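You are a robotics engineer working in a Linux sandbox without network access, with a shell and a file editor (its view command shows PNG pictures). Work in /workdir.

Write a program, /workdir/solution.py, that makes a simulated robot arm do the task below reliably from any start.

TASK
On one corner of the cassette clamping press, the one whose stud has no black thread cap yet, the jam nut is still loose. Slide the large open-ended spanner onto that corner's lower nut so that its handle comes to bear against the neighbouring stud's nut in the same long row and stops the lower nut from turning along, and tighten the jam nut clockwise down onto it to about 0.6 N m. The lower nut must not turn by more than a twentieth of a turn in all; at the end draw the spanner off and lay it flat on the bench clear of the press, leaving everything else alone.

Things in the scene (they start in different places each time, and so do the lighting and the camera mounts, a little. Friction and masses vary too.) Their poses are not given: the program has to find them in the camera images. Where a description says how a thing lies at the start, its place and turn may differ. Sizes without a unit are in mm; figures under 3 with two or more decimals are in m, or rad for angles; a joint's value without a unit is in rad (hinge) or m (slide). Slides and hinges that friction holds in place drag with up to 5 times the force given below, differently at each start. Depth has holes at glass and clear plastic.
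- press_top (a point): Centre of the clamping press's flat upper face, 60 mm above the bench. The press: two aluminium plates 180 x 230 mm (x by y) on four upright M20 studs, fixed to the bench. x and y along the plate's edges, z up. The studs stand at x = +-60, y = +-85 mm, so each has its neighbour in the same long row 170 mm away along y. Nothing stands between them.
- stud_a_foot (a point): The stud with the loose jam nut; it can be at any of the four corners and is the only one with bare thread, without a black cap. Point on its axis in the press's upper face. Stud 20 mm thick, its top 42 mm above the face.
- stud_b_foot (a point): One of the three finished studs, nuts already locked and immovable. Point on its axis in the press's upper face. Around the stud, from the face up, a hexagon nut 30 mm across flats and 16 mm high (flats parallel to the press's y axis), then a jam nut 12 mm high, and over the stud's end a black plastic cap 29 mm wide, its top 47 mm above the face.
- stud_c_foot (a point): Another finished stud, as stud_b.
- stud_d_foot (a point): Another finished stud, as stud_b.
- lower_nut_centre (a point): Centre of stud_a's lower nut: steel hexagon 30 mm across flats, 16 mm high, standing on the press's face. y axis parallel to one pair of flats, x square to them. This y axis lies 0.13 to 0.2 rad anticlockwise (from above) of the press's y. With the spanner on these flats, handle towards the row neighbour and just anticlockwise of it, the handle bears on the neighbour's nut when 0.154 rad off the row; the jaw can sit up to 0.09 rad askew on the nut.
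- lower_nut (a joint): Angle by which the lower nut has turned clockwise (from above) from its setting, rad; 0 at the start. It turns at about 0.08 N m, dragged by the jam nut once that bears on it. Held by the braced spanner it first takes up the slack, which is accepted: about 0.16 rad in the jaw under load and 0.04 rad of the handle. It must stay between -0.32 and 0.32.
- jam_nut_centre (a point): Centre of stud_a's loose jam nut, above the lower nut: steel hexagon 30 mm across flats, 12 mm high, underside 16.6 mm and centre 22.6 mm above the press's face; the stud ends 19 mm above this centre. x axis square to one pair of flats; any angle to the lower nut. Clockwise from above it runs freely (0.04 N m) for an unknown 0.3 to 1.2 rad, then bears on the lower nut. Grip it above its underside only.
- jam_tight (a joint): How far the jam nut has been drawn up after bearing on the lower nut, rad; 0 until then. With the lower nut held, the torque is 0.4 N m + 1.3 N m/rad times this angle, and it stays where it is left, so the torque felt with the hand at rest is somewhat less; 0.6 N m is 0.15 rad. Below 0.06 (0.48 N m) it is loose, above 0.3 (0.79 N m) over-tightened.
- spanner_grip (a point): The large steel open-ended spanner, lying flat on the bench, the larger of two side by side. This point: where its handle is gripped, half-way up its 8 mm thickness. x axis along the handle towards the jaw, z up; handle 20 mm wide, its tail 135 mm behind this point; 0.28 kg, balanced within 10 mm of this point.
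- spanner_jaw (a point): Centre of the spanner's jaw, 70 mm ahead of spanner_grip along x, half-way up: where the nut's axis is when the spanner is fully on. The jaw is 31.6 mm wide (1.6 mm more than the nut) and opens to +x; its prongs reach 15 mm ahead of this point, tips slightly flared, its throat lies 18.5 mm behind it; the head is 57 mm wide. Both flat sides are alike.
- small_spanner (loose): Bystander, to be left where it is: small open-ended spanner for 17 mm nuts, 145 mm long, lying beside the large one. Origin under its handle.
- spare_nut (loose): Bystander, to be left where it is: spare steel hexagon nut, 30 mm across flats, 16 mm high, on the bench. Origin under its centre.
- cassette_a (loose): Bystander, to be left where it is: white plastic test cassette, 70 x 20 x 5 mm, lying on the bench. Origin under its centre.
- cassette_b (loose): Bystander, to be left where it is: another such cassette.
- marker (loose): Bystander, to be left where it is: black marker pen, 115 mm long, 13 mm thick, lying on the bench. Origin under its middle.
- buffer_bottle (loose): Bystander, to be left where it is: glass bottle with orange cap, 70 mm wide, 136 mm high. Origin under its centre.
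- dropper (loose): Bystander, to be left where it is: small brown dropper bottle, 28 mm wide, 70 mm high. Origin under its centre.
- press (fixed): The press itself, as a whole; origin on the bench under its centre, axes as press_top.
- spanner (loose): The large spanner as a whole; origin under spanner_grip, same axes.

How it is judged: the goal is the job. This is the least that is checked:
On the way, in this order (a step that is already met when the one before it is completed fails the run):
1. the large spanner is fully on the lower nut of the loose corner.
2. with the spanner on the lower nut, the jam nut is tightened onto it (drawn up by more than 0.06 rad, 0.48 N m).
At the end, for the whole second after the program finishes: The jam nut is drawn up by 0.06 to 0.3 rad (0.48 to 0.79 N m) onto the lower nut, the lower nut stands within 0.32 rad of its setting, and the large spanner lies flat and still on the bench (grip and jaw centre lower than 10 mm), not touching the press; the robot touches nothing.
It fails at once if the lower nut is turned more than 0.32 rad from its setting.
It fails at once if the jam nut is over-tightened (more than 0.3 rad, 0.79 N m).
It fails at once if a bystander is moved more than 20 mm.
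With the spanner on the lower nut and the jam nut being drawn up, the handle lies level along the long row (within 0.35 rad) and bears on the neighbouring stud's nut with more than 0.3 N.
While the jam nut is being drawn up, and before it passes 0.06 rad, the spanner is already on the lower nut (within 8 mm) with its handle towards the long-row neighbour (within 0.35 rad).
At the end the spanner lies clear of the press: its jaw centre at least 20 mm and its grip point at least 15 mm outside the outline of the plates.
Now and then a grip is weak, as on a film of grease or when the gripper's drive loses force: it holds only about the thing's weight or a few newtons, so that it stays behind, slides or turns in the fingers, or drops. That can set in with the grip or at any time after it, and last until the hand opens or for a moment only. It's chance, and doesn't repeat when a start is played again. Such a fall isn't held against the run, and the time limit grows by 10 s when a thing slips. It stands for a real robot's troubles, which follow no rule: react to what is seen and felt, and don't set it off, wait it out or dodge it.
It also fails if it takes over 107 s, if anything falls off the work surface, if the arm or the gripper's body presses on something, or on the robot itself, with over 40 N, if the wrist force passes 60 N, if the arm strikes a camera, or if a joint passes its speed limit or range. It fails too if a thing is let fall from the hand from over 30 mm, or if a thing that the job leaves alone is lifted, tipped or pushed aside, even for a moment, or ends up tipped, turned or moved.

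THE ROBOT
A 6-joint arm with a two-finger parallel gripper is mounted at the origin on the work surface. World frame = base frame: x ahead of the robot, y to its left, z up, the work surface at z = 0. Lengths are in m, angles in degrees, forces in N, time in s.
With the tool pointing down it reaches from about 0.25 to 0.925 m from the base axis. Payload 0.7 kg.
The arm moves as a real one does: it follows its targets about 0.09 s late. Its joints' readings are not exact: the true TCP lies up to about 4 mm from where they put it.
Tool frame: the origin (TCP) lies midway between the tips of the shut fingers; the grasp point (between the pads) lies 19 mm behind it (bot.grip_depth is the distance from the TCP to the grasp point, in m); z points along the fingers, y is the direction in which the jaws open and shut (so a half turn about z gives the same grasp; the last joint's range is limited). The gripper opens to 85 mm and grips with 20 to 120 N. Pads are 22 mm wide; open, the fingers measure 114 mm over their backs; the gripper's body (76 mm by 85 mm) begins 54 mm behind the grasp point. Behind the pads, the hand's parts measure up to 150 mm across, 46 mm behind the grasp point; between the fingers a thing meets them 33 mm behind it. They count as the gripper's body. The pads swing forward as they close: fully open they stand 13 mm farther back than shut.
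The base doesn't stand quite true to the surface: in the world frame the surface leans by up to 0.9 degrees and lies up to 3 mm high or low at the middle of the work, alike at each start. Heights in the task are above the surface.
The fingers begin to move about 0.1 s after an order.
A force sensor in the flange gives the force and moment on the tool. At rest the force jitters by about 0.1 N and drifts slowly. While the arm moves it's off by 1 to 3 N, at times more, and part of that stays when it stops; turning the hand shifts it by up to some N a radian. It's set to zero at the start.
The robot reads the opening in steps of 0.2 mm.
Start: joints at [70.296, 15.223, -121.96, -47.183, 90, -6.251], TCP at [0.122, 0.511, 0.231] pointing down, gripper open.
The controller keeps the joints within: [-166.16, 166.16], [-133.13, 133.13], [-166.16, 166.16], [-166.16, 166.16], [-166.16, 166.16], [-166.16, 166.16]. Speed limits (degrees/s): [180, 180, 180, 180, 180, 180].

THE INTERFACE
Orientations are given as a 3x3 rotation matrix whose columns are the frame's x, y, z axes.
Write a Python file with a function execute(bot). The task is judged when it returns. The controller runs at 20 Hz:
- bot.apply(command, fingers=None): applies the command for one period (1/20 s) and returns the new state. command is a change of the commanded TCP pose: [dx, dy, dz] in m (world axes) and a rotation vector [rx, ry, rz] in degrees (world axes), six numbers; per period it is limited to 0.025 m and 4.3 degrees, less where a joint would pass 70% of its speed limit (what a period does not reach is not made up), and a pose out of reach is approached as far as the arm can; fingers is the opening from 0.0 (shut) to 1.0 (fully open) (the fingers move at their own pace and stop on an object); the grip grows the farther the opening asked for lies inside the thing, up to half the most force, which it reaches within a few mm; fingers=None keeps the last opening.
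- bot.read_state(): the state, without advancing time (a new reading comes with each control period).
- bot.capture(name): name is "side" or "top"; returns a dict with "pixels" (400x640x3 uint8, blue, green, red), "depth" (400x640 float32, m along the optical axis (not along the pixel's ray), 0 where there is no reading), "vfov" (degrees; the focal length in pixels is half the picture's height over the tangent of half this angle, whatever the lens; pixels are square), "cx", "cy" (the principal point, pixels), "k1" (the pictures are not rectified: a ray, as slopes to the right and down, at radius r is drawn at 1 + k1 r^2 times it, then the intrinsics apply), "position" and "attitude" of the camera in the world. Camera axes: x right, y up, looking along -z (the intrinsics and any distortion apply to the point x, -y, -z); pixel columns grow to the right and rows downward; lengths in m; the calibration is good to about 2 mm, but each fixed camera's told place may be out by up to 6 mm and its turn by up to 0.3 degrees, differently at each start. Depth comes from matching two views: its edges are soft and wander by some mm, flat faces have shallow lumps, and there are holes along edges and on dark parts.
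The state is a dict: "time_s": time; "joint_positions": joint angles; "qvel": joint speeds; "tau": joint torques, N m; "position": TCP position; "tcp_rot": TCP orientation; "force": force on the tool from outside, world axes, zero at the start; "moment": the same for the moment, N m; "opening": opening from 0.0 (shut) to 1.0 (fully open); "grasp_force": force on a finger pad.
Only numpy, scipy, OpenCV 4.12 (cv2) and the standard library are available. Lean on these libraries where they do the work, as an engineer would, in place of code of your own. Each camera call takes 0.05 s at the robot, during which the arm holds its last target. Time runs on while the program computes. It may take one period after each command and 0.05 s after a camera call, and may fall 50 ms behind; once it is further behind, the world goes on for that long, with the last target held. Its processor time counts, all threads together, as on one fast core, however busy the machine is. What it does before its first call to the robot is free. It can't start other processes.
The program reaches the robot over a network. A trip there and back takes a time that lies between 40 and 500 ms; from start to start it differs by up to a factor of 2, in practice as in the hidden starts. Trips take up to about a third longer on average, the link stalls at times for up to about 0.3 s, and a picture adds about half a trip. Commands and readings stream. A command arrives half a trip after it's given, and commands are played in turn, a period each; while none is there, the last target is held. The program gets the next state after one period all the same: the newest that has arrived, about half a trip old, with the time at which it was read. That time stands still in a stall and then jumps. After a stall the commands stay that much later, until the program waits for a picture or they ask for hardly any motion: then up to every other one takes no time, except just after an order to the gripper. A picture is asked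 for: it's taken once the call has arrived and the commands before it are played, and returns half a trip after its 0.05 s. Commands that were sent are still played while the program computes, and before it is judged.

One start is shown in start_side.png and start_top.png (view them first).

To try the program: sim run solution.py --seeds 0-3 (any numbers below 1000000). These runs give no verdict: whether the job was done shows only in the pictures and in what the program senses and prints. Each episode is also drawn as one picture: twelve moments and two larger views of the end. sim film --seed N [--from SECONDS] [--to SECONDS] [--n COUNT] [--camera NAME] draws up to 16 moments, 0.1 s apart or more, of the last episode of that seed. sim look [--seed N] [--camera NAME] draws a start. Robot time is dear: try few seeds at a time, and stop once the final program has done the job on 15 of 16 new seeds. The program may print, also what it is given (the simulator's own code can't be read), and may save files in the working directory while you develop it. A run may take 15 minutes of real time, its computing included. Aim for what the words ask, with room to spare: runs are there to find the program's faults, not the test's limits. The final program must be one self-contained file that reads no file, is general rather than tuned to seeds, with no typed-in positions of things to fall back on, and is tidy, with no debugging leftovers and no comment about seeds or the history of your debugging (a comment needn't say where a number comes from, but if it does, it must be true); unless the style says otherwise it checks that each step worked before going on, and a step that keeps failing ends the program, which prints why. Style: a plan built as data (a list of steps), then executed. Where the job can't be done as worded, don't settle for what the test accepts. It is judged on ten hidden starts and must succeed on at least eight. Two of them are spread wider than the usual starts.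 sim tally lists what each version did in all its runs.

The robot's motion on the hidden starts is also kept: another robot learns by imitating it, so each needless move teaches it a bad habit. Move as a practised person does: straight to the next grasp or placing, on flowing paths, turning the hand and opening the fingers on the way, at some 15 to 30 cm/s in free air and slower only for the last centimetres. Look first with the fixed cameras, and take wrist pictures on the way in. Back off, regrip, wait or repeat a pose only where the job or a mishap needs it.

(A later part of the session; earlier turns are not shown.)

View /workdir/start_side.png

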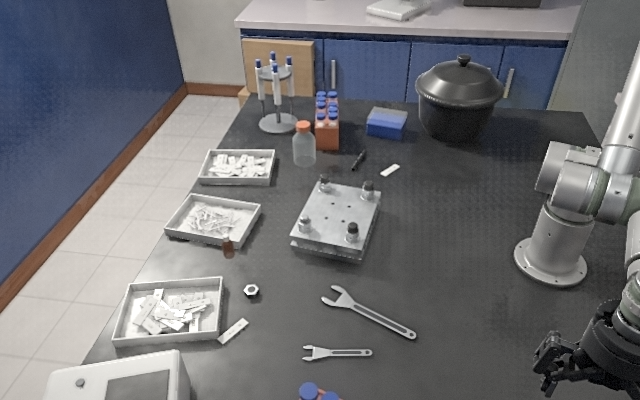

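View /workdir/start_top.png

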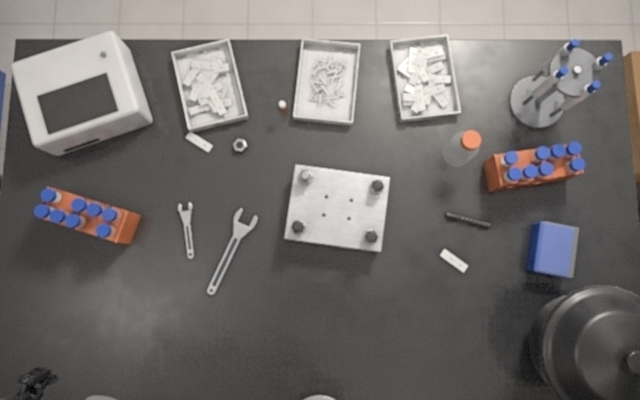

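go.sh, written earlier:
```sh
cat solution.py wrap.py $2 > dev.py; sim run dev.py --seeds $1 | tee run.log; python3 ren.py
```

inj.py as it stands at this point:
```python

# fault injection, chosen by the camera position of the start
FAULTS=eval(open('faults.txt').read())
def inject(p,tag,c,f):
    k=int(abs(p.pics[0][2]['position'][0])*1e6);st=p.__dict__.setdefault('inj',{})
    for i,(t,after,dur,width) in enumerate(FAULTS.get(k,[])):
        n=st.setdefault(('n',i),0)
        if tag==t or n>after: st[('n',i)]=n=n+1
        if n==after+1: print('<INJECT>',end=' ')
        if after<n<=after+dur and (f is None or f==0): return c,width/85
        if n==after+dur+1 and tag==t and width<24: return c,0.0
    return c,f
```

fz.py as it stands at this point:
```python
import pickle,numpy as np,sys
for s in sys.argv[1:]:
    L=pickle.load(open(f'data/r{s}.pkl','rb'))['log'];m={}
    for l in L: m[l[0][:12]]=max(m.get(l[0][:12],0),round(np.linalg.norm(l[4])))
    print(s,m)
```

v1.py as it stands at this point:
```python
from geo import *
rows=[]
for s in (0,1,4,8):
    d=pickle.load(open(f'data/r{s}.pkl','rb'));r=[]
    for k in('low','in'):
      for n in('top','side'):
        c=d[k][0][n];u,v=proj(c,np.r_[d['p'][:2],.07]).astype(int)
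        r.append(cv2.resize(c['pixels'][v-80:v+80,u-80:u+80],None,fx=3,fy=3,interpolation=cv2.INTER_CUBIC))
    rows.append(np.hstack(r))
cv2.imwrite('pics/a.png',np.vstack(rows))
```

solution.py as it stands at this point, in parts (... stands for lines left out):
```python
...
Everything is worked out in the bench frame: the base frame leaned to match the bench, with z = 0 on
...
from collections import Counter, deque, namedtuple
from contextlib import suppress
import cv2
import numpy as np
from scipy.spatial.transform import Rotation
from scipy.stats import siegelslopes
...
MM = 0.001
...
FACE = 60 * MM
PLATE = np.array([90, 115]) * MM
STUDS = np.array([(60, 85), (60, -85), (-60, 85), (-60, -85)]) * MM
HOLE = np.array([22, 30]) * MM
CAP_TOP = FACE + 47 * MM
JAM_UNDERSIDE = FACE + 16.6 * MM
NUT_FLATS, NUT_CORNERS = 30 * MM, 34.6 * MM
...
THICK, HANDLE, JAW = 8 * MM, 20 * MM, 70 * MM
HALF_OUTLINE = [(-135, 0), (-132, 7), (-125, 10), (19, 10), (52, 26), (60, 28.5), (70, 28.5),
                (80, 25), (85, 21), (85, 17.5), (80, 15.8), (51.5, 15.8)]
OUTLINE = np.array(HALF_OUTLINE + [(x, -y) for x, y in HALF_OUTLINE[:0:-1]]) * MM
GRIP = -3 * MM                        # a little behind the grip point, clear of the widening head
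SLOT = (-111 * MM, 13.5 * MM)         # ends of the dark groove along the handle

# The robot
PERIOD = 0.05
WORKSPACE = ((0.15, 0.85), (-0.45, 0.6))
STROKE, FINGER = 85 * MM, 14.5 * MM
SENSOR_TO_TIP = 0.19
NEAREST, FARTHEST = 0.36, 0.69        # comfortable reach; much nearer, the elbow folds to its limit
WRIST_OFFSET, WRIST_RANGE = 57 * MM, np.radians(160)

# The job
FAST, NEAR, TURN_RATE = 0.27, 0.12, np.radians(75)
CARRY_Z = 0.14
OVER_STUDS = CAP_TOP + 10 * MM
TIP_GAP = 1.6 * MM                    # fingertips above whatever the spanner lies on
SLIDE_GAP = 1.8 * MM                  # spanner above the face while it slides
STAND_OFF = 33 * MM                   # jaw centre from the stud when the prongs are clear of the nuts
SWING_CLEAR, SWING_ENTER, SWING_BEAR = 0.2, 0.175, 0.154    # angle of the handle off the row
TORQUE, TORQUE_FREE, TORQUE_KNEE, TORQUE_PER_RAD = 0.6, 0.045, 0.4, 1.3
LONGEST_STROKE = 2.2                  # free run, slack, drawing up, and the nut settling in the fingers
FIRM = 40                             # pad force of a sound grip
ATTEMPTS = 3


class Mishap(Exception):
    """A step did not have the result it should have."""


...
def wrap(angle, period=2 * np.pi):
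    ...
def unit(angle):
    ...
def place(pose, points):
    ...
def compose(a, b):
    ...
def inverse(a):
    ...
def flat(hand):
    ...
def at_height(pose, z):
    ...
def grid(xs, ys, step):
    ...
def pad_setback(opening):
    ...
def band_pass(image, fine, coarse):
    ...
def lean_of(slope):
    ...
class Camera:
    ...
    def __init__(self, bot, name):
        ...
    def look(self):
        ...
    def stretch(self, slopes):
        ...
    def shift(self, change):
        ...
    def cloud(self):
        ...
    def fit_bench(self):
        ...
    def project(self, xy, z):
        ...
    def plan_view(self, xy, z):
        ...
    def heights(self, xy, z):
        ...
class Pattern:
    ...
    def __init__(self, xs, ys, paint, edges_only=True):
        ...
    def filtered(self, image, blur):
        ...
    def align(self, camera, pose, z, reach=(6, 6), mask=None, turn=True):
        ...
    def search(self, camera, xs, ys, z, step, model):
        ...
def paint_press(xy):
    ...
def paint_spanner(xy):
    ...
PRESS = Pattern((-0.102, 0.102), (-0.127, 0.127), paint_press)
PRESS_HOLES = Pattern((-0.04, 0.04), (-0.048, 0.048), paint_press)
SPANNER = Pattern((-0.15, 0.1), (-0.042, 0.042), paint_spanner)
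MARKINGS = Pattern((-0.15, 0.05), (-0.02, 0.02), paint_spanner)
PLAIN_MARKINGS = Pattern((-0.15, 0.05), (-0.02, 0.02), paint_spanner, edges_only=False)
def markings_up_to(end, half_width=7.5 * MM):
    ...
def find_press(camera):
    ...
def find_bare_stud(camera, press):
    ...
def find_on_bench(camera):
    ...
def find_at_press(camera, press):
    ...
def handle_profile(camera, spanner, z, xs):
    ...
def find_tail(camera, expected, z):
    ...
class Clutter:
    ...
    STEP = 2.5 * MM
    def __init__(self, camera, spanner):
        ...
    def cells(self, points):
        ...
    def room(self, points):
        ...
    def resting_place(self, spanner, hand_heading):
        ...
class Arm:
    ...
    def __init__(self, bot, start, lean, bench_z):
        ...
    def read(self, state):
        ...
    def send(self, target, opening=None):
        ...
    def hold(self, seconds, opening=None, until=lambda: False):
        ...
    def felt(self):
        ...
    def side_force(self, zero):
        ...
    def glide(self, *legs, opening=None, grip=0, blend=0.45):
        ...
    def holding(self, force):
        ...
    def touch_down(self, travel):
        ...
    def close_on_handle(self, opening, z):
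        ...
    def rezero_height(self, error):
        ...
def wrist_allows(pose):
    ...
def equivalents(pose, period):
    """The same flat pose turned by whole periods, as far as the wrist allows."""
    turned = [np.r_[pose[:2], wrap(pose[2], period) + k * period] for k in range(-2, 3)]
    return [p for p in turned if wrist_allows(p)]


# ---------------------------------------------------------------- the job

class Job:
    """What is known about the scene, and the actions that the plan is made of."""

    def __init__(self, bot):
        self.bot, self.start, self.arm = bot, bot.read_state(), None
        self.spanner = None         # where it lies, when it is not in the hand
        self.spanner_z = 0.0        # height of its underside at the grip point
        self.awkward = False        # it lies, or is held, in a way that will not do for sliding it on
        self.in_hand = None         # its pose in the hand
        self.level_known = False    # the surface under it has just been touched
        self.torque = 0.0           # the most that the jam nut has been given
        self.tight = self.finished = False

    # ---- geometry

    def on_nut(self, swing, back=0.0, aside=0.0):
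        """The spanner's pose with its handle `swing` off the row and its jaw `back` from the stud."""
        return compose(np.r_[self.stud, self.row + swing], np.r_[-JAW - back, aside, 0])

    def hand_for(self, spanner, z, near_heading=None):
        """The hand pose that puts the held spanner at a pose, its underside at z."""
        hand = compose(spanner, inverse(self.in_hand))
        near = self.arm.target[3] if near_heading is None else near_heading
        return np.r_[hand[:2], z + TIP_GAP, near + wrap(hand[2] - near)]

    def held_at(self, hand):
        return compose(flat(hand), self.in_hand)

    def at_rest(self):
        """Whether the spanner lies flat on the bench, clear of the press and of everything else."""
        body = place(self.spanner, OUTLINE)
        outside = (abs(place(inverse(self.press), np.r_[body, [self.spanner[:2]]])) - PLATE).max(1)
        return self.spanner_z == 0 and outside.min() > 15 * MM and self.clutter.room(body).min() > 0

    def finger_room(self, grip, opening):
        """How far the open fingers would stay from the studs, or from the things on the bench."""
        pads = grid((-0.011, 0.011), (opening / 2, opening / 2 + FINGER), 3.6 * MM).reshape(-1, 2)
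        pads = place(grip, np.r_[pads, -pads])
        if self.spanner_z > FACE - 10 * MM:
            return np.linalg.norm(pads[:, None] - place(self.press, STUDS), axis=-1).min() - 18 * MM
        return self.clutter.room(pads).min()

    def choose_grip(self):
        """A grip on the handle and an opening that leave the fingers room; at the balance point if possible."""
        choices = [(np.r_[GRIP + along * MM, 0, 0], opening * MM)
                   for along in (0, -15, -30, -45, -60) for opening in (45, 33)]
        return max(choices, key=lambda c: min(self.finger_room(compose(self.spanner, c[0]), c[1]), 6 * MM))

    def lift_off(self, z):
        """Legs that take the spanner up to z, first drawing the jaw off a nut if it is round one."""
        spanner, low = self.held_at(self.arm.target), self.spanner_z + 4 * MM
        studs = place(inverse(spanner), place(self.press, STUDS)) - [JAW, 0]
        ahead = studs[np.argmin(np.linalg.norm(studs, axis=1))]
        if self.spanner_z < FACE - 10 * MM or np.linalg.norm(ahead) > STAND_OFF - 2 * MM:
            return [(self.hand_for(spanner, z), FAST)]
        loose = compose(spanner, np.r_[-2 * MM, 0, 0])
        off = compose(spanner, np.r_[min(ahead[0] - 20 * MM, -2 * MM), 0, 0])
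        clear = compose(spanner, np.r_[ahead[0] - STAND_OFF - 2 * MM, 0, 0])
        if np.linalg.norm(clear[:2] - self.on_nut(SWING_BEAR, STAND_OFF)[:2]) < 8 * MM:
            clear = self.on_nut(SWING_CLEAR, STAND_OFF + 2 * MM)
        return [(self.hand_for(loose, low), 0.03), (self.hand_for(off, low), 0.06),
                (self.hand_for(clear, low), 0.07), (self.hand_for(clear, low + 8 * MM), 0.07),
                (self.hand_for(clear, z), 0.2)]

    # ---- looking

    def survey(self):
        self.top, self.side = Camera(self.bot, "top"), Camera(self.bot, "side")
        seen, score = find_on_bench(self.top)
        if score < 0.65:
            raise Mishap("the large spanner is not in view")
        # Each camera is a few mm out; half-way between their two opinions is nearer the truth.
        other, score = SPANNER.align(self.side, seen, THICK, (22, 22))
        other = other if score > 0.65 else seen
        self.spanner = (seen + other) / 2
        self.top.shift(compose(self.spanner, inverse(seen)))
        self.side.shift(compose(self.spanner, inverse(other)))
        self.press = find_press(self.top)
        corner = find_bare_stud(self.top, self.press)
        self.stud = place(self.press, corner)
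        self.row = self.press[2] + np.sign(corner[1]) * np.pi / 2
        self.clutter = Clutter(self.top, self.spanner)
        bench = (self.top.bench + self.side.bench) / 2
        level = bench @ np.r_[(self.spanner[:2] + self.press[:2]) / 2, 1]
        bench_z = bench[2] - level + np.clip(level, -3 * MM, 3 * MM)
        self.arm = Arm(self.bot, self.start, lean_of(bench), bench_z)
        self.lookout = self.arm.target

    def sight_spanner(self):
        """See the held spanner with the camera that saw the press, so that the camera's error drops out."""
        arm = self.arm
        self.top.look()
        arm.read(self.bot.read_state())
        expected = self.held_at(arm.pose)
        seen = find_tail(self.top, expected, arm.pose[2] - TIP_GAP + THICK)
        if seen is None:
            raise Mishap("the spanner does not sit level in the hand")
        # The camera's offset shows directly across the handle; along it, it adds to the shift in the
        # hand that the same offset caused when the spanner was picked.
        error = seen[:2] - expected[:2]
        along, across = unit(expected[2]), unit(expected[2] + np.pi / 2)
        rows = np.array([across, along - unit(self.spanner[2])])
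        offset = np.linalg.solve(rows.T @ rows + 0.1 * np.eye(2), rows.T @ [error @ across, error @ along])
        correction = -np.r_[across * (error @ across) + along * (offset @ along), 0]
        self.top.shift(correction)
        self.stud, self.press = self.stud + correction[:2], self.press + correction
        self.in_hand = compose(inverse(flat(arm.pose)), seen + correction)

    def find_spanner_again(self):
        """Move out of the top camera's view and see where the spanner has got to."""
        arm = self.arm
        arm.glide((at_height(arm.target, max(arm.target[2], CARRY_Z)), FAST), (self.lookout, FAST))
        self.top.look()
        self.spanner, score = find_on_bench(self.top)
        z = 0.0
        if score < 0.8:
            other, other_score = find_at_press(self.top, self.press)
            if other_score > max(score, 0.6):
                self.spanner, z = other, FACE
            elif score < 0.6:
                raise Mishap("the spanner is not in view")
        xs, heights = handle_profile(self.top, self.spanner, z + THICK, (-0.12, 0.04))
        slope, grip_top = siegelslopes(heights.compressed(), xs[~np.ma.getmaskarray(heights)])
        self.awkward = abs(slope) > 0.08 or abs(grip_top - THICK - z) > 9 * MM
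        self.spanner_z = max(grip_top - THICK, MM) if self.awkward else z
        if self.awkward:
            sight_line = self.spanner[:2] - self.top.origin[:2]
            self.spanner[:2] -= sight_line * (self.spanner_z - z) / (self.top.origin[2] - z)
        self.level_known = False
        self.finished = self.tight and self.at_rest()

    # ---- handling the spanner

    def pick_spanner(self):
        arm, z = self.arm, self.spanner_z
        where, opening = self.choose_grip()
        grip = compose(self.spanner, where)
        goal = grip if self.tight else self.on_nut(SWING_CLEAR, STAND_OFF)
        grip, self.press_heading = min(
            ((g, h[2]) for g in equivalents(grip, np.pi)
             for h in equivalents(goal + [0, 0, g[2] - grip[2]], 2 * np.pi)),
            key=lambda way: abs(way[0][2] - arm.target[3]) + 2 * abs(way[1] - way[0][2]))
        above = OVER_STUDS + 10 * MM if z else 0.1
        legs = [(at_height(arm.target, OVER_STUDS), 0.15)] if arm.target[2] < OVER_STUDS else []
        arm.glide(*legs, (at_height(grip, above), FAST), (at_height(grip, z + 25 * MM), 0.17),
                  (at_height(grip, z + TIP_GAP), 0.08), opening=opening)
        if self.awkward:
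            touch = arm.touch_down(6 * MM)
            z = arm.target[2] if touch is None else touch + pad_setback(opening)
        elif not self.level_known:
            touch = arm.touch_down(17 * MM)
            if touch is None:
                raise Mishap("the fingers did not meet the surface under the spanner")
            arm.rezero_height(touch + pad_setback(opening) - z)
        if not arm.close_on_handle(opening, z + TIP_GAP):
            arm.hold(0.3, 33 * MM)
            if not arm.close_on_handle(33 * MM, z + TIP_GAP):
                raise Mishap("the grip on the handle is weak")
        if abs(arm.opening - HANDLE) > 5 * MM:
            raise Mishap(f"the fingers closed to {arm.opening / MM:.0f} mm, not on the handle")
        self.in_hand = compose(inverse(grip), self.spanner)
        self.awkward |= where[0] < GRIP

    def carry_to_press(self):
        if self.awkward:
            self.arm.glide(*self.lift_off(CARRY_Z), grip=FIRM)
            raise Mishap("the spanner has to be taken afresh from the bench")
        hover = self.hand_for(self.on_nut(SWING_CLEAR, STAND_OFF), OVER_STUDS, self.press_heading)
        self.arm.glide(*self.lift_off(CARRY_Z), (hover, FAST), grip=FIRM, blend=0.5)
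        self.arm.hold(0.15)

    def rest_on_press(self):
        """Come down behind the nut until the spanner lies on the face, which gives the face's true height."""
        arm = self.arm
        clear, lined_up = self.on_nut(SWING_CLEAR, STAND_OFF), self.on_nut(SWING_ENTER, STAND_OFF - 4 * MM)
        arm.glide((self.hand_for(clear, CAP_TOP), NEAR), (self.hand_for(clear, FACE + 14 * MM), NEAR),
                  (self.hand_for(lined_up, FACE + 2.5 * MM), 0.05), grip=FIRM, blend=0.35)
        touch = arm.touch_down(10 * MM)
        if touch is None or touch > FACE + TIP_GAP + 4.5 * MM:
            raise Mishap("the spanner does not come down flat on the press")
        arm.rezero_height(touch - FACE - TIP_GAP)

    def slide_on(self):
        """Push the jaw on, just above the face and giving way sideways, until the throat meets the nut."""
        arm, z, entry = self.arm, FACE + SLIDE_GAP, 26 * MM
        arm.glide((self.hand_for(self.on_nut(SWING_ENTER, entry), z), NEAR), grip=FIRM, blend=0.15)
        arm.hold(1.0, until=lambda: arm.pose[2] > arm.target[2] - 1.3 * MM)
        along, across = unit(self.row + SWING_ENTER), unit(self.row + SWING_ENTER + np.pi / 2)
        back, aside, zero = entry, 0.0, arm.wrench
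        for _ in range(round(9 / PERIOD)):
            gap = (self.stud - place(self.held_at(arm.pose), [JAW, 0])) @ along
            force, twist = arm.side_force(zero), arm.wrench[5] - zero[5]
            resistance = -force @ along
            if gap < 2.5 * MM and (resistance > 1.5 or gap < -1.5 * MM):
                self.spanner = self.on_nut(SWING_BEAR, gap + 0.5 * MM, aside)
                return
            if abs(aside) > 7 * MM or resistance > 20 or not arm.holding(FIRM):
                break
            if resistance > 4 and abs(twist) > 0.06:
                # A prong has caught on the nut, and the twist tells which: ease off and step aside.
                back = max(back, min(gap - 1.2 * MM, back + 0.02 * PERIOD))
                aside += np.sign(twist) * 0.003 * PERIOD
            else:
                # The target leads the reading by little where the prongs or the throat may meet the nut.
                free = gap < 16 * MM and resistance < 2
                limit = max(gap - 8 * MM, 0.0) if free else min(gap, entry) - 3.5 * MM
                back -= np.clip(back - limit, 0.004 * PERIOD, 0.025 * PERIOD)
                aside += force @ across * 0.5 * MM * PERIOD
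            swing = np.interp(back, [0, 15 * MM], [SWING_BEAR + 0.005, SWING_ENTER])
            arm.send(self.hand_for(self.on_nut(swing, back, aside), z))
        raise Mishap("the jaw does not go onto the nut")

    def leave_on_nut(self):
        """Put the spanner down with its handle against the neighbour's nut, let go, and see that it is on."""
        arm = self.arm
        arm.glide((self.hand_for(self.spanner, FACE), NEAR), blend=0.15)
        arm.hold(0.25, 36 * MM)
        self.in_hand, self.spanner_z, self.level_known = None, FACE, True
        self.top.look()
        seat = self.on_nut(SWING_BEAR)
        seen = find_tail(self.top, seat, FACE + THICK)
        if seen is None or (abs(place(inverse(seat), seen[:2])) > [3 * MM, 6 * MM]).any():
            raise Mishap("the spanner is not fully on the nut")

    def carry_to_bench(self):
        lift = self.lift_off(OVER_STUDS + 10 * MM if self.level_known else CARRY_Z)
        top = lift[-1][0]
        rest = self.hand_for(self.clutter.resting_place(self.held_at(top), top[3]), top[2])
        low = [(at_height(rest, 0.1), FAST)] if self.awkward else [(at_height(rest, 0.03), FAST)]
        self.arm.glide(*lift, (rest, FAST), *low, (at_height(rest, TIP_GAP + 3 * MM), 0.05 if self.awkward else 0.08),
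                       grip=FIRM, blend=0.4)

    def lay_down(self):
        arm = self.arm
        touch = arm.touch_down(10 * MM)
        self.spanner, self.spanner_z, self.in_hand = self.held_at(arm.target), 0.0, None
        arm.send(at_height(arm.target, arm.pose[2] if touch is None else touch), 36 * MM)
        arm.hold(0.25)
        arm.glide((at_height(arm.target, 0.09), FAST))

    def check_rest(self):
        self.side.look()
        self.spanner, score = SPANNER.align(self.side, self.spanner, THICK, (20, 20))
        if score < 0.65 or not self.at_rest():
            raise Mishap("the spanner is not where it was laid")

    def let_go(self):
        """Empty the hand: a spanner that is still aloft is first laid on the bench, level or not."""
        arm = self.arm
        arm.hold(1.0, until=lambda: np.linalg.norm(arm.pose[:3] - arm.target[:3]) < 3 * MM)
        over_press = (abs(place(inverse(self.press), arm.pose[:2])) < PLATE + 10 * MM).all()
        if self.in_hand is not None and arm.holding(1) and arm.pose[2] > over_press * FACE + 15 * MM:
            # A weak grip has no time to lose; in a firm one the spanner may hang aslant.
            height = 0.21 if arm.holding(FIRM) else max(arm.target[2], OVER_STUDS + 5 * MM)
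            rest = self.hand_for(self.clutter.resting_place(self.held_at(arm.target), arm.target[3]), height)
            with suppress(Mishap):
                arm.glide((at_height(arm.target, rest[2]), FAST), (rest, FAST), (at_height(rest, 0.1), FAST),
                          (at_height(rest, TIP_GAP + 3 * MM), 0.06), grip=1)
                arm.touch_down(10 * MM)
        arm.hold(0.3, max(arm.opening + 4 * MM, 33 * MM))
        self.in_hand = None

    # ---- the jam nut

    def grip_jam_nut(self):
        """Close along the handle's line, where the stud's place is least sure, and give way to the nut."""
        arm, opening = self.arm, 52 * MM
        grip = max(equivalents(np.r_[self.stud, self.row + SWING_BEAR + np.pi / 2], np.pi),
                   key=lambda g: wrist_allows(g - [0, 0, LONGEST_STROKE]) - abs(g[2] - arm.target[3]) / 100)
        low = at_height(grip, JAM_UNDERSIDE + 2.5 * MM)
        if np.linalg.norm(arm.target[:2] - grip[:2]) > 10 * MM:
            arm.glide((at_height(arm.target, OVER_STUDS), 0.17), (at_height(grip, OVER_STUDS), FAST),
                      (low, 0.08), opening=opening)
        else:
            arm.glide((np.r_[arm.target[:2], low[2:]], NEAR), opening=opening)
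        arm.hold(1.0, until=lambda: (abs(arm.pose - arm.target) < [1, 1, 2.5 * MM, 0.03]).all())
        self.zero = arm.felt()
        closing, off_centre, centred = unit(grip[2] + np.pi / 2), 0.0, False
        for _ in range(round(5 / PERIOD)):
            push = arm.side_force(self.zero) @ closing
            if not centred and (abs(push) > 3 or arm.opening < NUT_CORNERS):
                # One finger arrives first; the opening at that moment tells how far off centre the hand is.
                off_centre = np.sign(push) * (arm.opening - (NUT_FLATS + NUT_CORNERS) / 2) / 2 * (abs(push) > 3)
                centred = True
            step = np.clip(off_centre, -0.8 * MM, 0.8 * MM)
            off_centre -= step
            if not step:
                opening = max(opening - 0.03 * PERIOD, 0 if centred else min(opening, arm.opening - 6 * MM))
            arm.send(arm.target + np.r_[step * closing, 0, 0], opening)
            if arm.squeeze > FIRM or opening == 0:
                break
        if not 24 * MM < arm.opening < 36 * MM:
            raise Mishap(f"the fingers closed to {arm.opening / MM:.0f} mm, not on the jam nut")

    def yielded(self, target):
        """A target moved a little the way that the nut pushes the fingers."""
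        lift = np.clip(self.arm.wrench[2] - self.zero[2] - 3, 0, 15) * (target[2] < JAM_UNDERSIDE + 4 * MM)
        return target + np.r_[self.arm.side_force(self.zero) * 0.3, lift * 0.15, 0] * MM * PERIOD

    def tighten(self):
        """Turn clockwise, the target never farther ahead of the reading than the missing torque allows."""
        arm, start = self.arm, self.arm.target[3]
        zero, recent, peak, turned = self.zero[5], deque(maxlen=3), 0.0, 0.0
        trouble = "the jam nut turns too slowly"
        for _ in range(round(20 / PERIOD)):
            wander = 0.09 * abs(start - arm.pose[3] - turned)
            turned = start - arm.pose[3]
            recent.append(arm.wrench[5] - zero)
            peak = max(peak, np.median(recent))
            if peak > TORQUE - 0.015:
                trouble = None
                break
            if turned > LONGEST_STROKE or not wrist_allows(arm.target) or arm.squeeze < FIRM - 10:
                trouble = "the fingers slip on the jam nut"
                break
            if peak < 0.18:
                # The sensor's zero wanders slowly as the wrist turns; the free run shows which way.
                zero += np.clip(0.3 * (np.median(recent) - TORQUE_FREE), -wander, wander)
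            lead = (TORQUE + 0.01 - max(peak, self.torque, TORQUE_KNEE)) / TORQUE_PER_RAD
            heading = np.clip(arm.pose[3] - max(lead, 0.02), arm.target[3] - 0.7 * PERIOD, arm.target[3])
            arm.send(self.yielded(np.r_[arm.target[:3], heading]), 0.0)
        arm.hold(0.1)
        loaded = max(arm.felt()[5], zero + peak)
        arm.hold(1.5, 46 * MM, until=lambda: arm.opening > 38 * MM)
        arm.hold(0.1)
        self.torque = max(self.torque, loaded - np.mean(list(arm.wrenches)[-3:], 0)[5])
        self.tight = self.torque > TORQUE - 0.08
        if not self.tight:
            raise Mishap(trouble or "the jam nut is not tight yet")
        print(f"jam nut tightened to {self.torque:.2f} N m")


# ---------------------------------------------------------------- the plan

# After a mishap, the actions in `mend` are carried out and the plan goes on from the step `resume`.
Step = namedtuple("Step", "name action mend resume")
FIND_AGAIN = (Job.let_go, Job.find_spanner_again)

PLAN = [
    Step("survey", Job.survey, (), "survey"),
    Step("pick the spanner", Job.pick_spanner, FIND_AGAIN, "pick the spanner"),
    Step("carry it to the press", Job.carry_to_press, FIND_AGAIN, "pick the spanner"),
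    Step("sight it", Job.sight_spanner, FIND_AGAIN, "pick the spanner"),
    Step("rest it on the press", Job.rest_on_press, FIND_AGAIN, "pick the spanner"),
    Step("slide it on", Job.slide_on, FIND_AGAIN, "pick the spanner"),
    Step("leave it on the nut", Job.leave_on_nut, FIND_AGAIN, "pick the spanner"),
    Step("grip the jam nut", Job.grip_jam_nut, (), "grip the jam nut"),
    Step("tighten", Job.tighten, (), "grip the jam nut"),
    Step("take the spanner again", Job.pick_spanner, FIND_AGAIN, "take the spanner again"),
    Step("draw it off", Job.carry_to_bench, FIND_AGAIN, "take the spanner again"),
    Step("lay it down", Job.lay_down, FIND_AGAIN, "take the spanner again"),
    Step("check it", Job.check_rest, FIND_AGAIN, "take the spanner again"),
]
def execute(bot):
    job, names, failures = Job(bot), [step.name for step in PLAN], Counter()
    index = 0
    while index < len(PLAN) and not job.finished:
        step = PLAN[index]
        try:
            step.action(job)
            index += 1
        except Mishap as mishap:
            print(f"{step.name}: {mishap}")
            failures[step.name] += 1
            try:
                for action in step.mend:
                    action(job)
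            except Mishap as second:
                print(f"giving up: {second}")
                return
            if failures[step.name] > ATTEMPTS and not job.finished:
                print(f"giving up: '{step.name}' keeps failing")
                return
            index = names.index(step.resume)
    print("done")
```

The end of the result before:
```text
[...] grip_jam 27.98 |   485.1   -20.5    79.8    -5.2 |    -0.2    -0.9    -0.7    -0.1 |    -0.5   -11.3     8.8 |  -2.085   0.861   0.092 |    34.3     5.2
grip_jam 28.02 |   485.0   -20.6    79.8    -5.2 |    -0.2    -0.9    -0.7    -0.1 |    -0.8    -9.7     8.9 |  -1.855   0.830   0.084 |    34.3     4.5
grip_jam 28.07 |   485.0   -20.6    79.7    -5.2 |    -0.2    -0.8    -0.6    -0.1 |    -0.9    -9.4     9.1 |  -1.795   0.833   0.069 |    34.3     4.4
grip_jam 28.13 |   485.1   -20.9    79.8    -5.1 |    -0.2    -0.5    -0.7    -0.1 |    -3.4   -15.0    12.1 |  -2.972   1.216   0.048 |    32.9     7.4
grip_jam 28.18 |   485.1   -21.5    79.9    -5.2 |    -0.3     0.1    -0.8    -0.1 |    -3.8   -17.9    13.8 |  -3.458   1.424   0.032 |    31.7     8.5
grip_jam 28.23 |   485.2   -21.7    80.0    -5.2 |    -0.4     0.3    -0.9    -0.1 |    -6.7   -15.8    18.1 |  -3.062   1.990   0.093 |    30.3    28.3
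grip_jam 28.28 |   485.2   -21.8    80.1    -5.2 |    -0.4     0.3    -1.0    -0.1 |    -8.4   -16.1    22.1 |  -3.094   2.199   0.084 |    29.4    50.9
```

```bash
cd /workdir; python3 - <<'E'
s=open('solution.py').read()
def rep(a,b,n=1):
    global s
    assert s.count(a)>=1,a
    s=s.replace(a,b)
rep('''                off_centre = np.sign(push) * (arm.opening - (NUT_FLATS + NUT_CORNERS) / 2) / 2 * (abs(push) > 3)
                centred = True''','''                if abs(push) > 3:
                    off_centre = np.sign(push) * max(arm.opening - NUT_FLATS - 1.5 * MM, 0) / 2 + push / STIFFNESS
                centred = True''')
rep("SENSOR_TO_TIP = 0.19\n","SENSOR_TO_TIP = 0.19\nSTIFFNESS = 8 / MM                    # of the hand, pushed sideways at the fingertips\n")
rep("ATTEMPTS = 3","ATTEMPTS = 5")
rep("failures[step.name] > ATTEMPTS","failures[step.name] >= ATTEMPTS")
rep("self.on_nut(SWING_BEAR, gap + 0.5 * MM, aside)","self.on_nut(SWING_BEAR - 0.003, gap + 0.5 * MM, aside)")
rep("        self.top.shift(correction)\n","        self.top.shift(correction)\n        self.side.shift(correction)\n")
rep('''    def find_spanner_again(self):
        """Move out of the top camera's view and see where the spanner has got to."""
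        arm = self.arm
''','''    def find_spanner_again(self):
        self.level_known = False
        if not self.find_under_hand():
            self.find_from_afar()
        self.finished = self.tight and self.at_rest() and self.arm.target[2] > 0.05

    def find_under_hand(self):
        """Whether the spanner still lies flat where the fingers let go of it, low over the bench or the press."""
        expected, self.released = self.released, None
        if expected is None:
            return False
        if self.over_press():
            self.top.look()
            seen = find_tail(self.top, expected, FACE + THICK)
        else:
            self.side.look()
            seen, score = SPANNER.align(self.side, expected, THICK, (22, 10))
            seen = seen if score > 0.7 else None
        if seen is not None:
            self.spanner, self.spanner_z, self.awkward = seen, FACE * self.over_press(), False
        return seen is not None

    def find_from_afar(self):
        """Move out of the top camera's view and see where the spanner has got to."""
        arm = self.arm
''')
rep('''        self.level_known = False
        self.finished = self.tight and self.at_rest()

''','\n')
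rep('''    def at_rest(self):''','''    def over_press(self):
        return bool((abs(place(inverse(self.press), self.arm.pose[:2])) < PLATE + 10 * MM).all())

    def at_rest(self):''')
rep('''        over_press = (abs(place(inverse(self.press), arm.pose[:2])) < PLATE + 10 * MM).all()
        if self.in_hand is not None and arm.holding(1) and arm.pose[2] > over_press * FACE + 15 * MM:
''','''        if self.in_hand is not None and arm.holding(1) and arm.pose[2] > FACE * self.over_press() + 15 * MM:
''')
rep('''        arm.hold(0.3, max(arm.opening + 4 * MM, 33 * MM))
''','''        if self.in_hand is not None and arm.holding(1):
            self.released = self.held_at(arm.target)
        arm.hold(0.3, max(arm.opening + 4 * MM, 33 * MM))
''')
rep("        self.level_known = False    #","        self.released = None        # where the fingers let go of it after a mishap\n        self.level_known = False    #")
rep('''        legs = [(at_height(arm.target, OVER_STUDS), 0.15)] if arm.target[2] < OVER_STUDS else []
        arm.glide(*legs, (at_height(grip, above), FAST), (at_height(grip, z + 25 * MM), 0.17),
                  (at_height(grip, z + TIP_GAP), 0.08), opening=opening)
''','''        legs = [(at_height(arm.target, OVER_STUDS), 0.15)] if arm.target[2] < OVER_STUDS else []
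        legs += [(at_height(grip, above), FAST), (at_height(grip, z + 25 * MM), 0.17)]
        if (abs(at_height(grip, z) - arm.target) < [25 * MM, 25 * MM, 20 * MM, 0.1]).all():
            legs = []       # the fingers already stand astride the handle
        arm.glide(*legs, (at_height(grip, z + TIP_GAP), 0.08), opening=opening)
''')
open('solution.py','w').write(s)
E
cat > inj.py <<'E'

# fault injection: (step, periods into it or ('y', offset from the press centre), periods, finger width)
FAULTS=eval(open('faults.txt').read())
def inject(p,tag,c,f):
    k=int(abs(p.pics[0][2]['position'][0])*1e6);st=p.__dict__.setdefault('inj',{})
    for i,(t,after,dur,width) in enumerate(FAULTS.get(k,[])):
        n=st.setdefault(('n',i),0)
        if isinstance(after,tuple):
            go=tag==t and p.job.arm.target[1]-p.job.press[1]<after[1];after=0
        else: go=tag==t
        if go or n>after: st[('n',i)]=n=n+1
        if n==after+1: print('<INJECT>',end=' ')
        if after<n<=after+dur and (f is None or f==0): return c,width/85
        if n==after+dur+1 and tag==t and width<24: return c,0.0
    return c,f
E
cat > faults.txt <<'E'
{352083:[('carry_to_press',('y',.17),8,26)],
 359794:[('carry_to_press',('y',.15),8,26)],
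 342015:[('carry_to_press',('y',.12),8,26)],
 353374:[('carry_to_press',1,12,19.7),('carry_to_bench',3,12,19.7)],
 366391:[('carry_to_press',('y',.19),8,26),('slide_on',20,10,19.7)],
 343027:[('carry_to_press',('y',.135),8,26)]}
E
cat > sh.py <<'E'
import pickle,cv2,numpy as np,sys
ims=[]
for s in sys.argv[1:]:
    d=pickle.load(open(f'data/r{s}.pkl','rb'))
    P=[p for p in d['pics'] if p[0]=='find_spanner_again'] or d['pics']
    ims.append(cv2.resize(P[0][2]['pixels'][100:330,150:450],None,fx=2,fy=2,interpolation=cv2.INTER_CUBIC))
while len(ims)%3: ims.append(ims[0]*0)
cv2.imwrite('pics/a.png',np.vstack([np.hstack(ims[i:i+3]) for i in range(0,len(ims),3)]))
E
bash go.sh 0-5 inj.py; python3 fz.py 0 1 2 3 4 5; python3 sh.py 0 1 2 3 4 5
```

View /workdir/pics/a.png

```text
seed 0: ran (50.13 s, 0.53 s of it while the program computed)
   {'wrist_N': 34.76, 'joint_speed': 0.44}
    [0.9 pick_spanner] dz -0.3 [5.8 carry_to_press] <INJECT> carry it to the press: the spanner slips in the fingers
    [8.1 let_go] [8.9 find_spanner_again] [12.8 pick_spanner] [17.2 carry_to_press] carry it to the press: the spanner has to be taken afresh from the bench
    [18.9 let_go] [23.2 pick_spanner] dz 1.1 [25.6 carry_to_press] tail [-0.67  2.28 -0.18] [28.3 rest_on_press] dz 0.9 [30.1 slide_on] [33.0 leave_on_nut] tail [-0.05 -0.82 -0.11] [33.7 grip_jam_nut] [38.0 tighten] jam nut tightened to 0.62 N m
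    [41.2 pick_spanner] [43.5 carry_to_bench] [46.6 lay_down] done
    key 359794
seed 1: ran (52.23 s, 1.09 s of it while the program computed)
   {'wrist_N': 29.72, 'joint_speed': 0.55}
    [0.7 pick_spanner] dz -0.8 [5.2 carry_to_press] <INJECT> carry it to the press: the spanner slips in the fingers
    [7.5 let_go] [8.2 find_spanner_again] [12.0 pick_spanner] dz 1.0 [16.6 carry_to_press] carry it to the press: the spanner has to be taken afresh from the bench
    [17.3 let_go] [22.2 find_spanner_again] [25.4 pick_spanner] dz 0.4 [29.9 carry_to_press] tail [-1.28  1.17 -0.21] [32.4 rest_on_press] dz 0.4 [33.9 slide_on] [36.2 leave_on_nut] tail [ 0.52 -1.93  0.11] [36.9 grip_jam_nut] [41.0 tighten] jam nut tightened to 0.62 N m
    [43.6 pick_spanner] [46.2 carry_to_bench] [49.1 lay_down] done
    key 342015
seed 2: ran (44.59 s, 0.5 s of it while the program computed)
   {'wrist_N': 18.34, 'joint_speed': 0.55}
    [0.8 pick_spanner] dz -1.8 [5.9 carry_to_press] <INJECT> carry it to the press: the spanner slips in the fingers
    [6.4 let_go] [10.2 find_spanner_again] [13.5 pick_spanner] dz -0.0 [18.4 carry_to_press] tail [ 9.7  10.29  0.01] [21.2 rest_on_press] dz 1.9 [22.6 slide_on] [25.3 leave_on_nut] tail [ 0.07 -0.04  0.04] [25.9 grip_jam_nut] [29.9 tighten] jam nut tightened to 0.63 N m
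    [31.9 pick_spanner] [34.6 carry_to_bench] <INJECT> draw it off: the spanner slips in the fingers
    [35.3 let_go] tail [ 0.27 -0.78  0.42] [36.0 pick_spanner] dz -1.3 [38.7 carry_to_bench] [41.3 lay_down] done
    key 353374
seed 3: ran (47.59 s, 0.51 s of it while the program computed)
   {'wrist_N': 23.07, 'joint_speed': 0.52}
    [0.7 pick_spanner] dz -4.2 [6.3 carry_to_press] <INJECT> carry it to the press: the spanner slips in the fingers
    [8.2 let_go] [9.0 find_spanner_again] [12.7 pick_spanner] dz -0.1 [17.9 carry_to_press] tail [3.35 0.67 0.04] [20.2 rest_on_press] dz -0.4 [21.9 slide_on] <INJECT> slide it on: the jaw does not go onto the nut
    [23.1 let_go] tail [0.42 1.21 0.11] [23.7 pick_spanner] dz -1.1 [26.0 carry_to_press] tail [-0.34  0.03 -0.15] [27.9 rest_on_press] dz 0.7 [29.4 slide_on] [31.9 leave_on_nut] tail [-0.08 -0.22 -0.03] [32.6 grip_jam_nut] [36.3 tighten] jam nut tightened to 0.61 N m
    [39.1 pick_spanner] [41.4 carry_to_bench] [44.6 lay_down] done
    key 366391
seed 4: ran (38.88 s, 0.53 s of it while the program computed)
   {'wrist_N': 21.09, 'joint_speed': 0.43}
    [0.8 pick_spanner] dz 0.4 [6.0 carry_to_press] <INJECT> carry it to the press: the spanner slips in the fingers
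    [7.6 let_go] [8.1 find_spanner_again] [11.6 pick_spanner] dz 0.0 [16.6 carry_to_press] tail [-0.64  0.71 -0.21] [19.1 rest_on_press] dz 1.6 [20.6 slide_on] [22.8 leave_on_nut] tail [ 0.33 -1.77 -0.15] [23.5 grip_jam_nut] [27.2 tighten] jam nut tightened to 0.62 N m
    [30.5 pick_spanner] [32.8 carry_to_bench] [35.6 lay_down] done
    key 343027
seed 5: ran (40.17 s, 0.53 s of it while the program computed)
   {'wrist_N': 33.85, 'joint_speed': 0.44}
    [0.8 pick_spanner] dz -0.9 [5.9 carry_to_press] <INJECT> carry it to the press: the spanner slips in the fingers
    [7.7 let_go] [8.3 find_spanner_again] [11.8 pick_spanner] dz 0.2 [17.0 carry_to_press] tail [ 2.68 -0.67 -0.01] [19.2 rest_on_press] dz -1.3 [21.2 slide_on] [23.8 leave_on_nut] tail [ 0.73 -0.84  0.32] [24.5 grip_jam_nut] [28.5 tighten] jam nut tightened to 0.69 N m
    [31.8 pick_spanner] [34.2 carry_to_bench] [37.0 lay_down] done
    key 352083
6 run
0 {'pick_spanner': 39, 'carry_to_pre': 14, 'let_go': 25, 'find_spanner': 16, 'rest_on_pres': 6, 'slide_on': 8, 'leave_on_nut': 6, 'grip_jam_nut': 24, 'tighten': 24, 'carry_to_ben': 25, 'lay_down': 18}
1 {'pick_spanner': 32, 'carry_to_pre': 10, 'let_go': 13, 'find_spanner': 4, 'rest_on_pres': 5, 'slide_on': 7, 'leave_on_nut': 5, 'grip_jam_nut': 16, 'tighten': 19, 'carry_to_ben': 18, 'lay_down': 19}
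2 {'pick_spanner': 21, 'carry_to_pre': 8, 'let_go': 8, 'find_spanner': 4, 'rest_on_pres': 4, 'slide_on': 7, 'leave_on_nut': 7, 'grip_jam_nut': 15, 'tighten': 19, 'carry_to_ben': 13, 'lay_down': 15}
3 {'pick_spanner': 23, 'carry_to_pre': 5, 'let_go': 4, 'find_spanner': 4, 'rest_on_pres': 4, 'slide_on': 7, 'leave_on_nut': 6, 'grip_jam_nut': 8, 'tighten': 11, 'carry_to_ben': 21, 'lay_down': 5}
4 {'pick_spanner': 19, 'carry_to_pre': 8, 'let_go': 4, 'find_spanner': 4, 'rest_on_pres': 5, 'slide_on': 9, 'leave_on_nut': 6, 'grip_jam_nut': 14, 'tighten': 16, 'carry_to_ben': 24, 'lay_down': 15}
5 {'pick_spanner': 33, 'carry_to_pre': 8, 'let_go': 7, 'find_spanner': 8, 'rest_on_pres': 6, 'slide_on': 15, 'leave_on_nut': 9, 'grip_jam_nut': 17, 'tighten': 15, 'carry_to_ben': 16, 'lay_down': 8}
```

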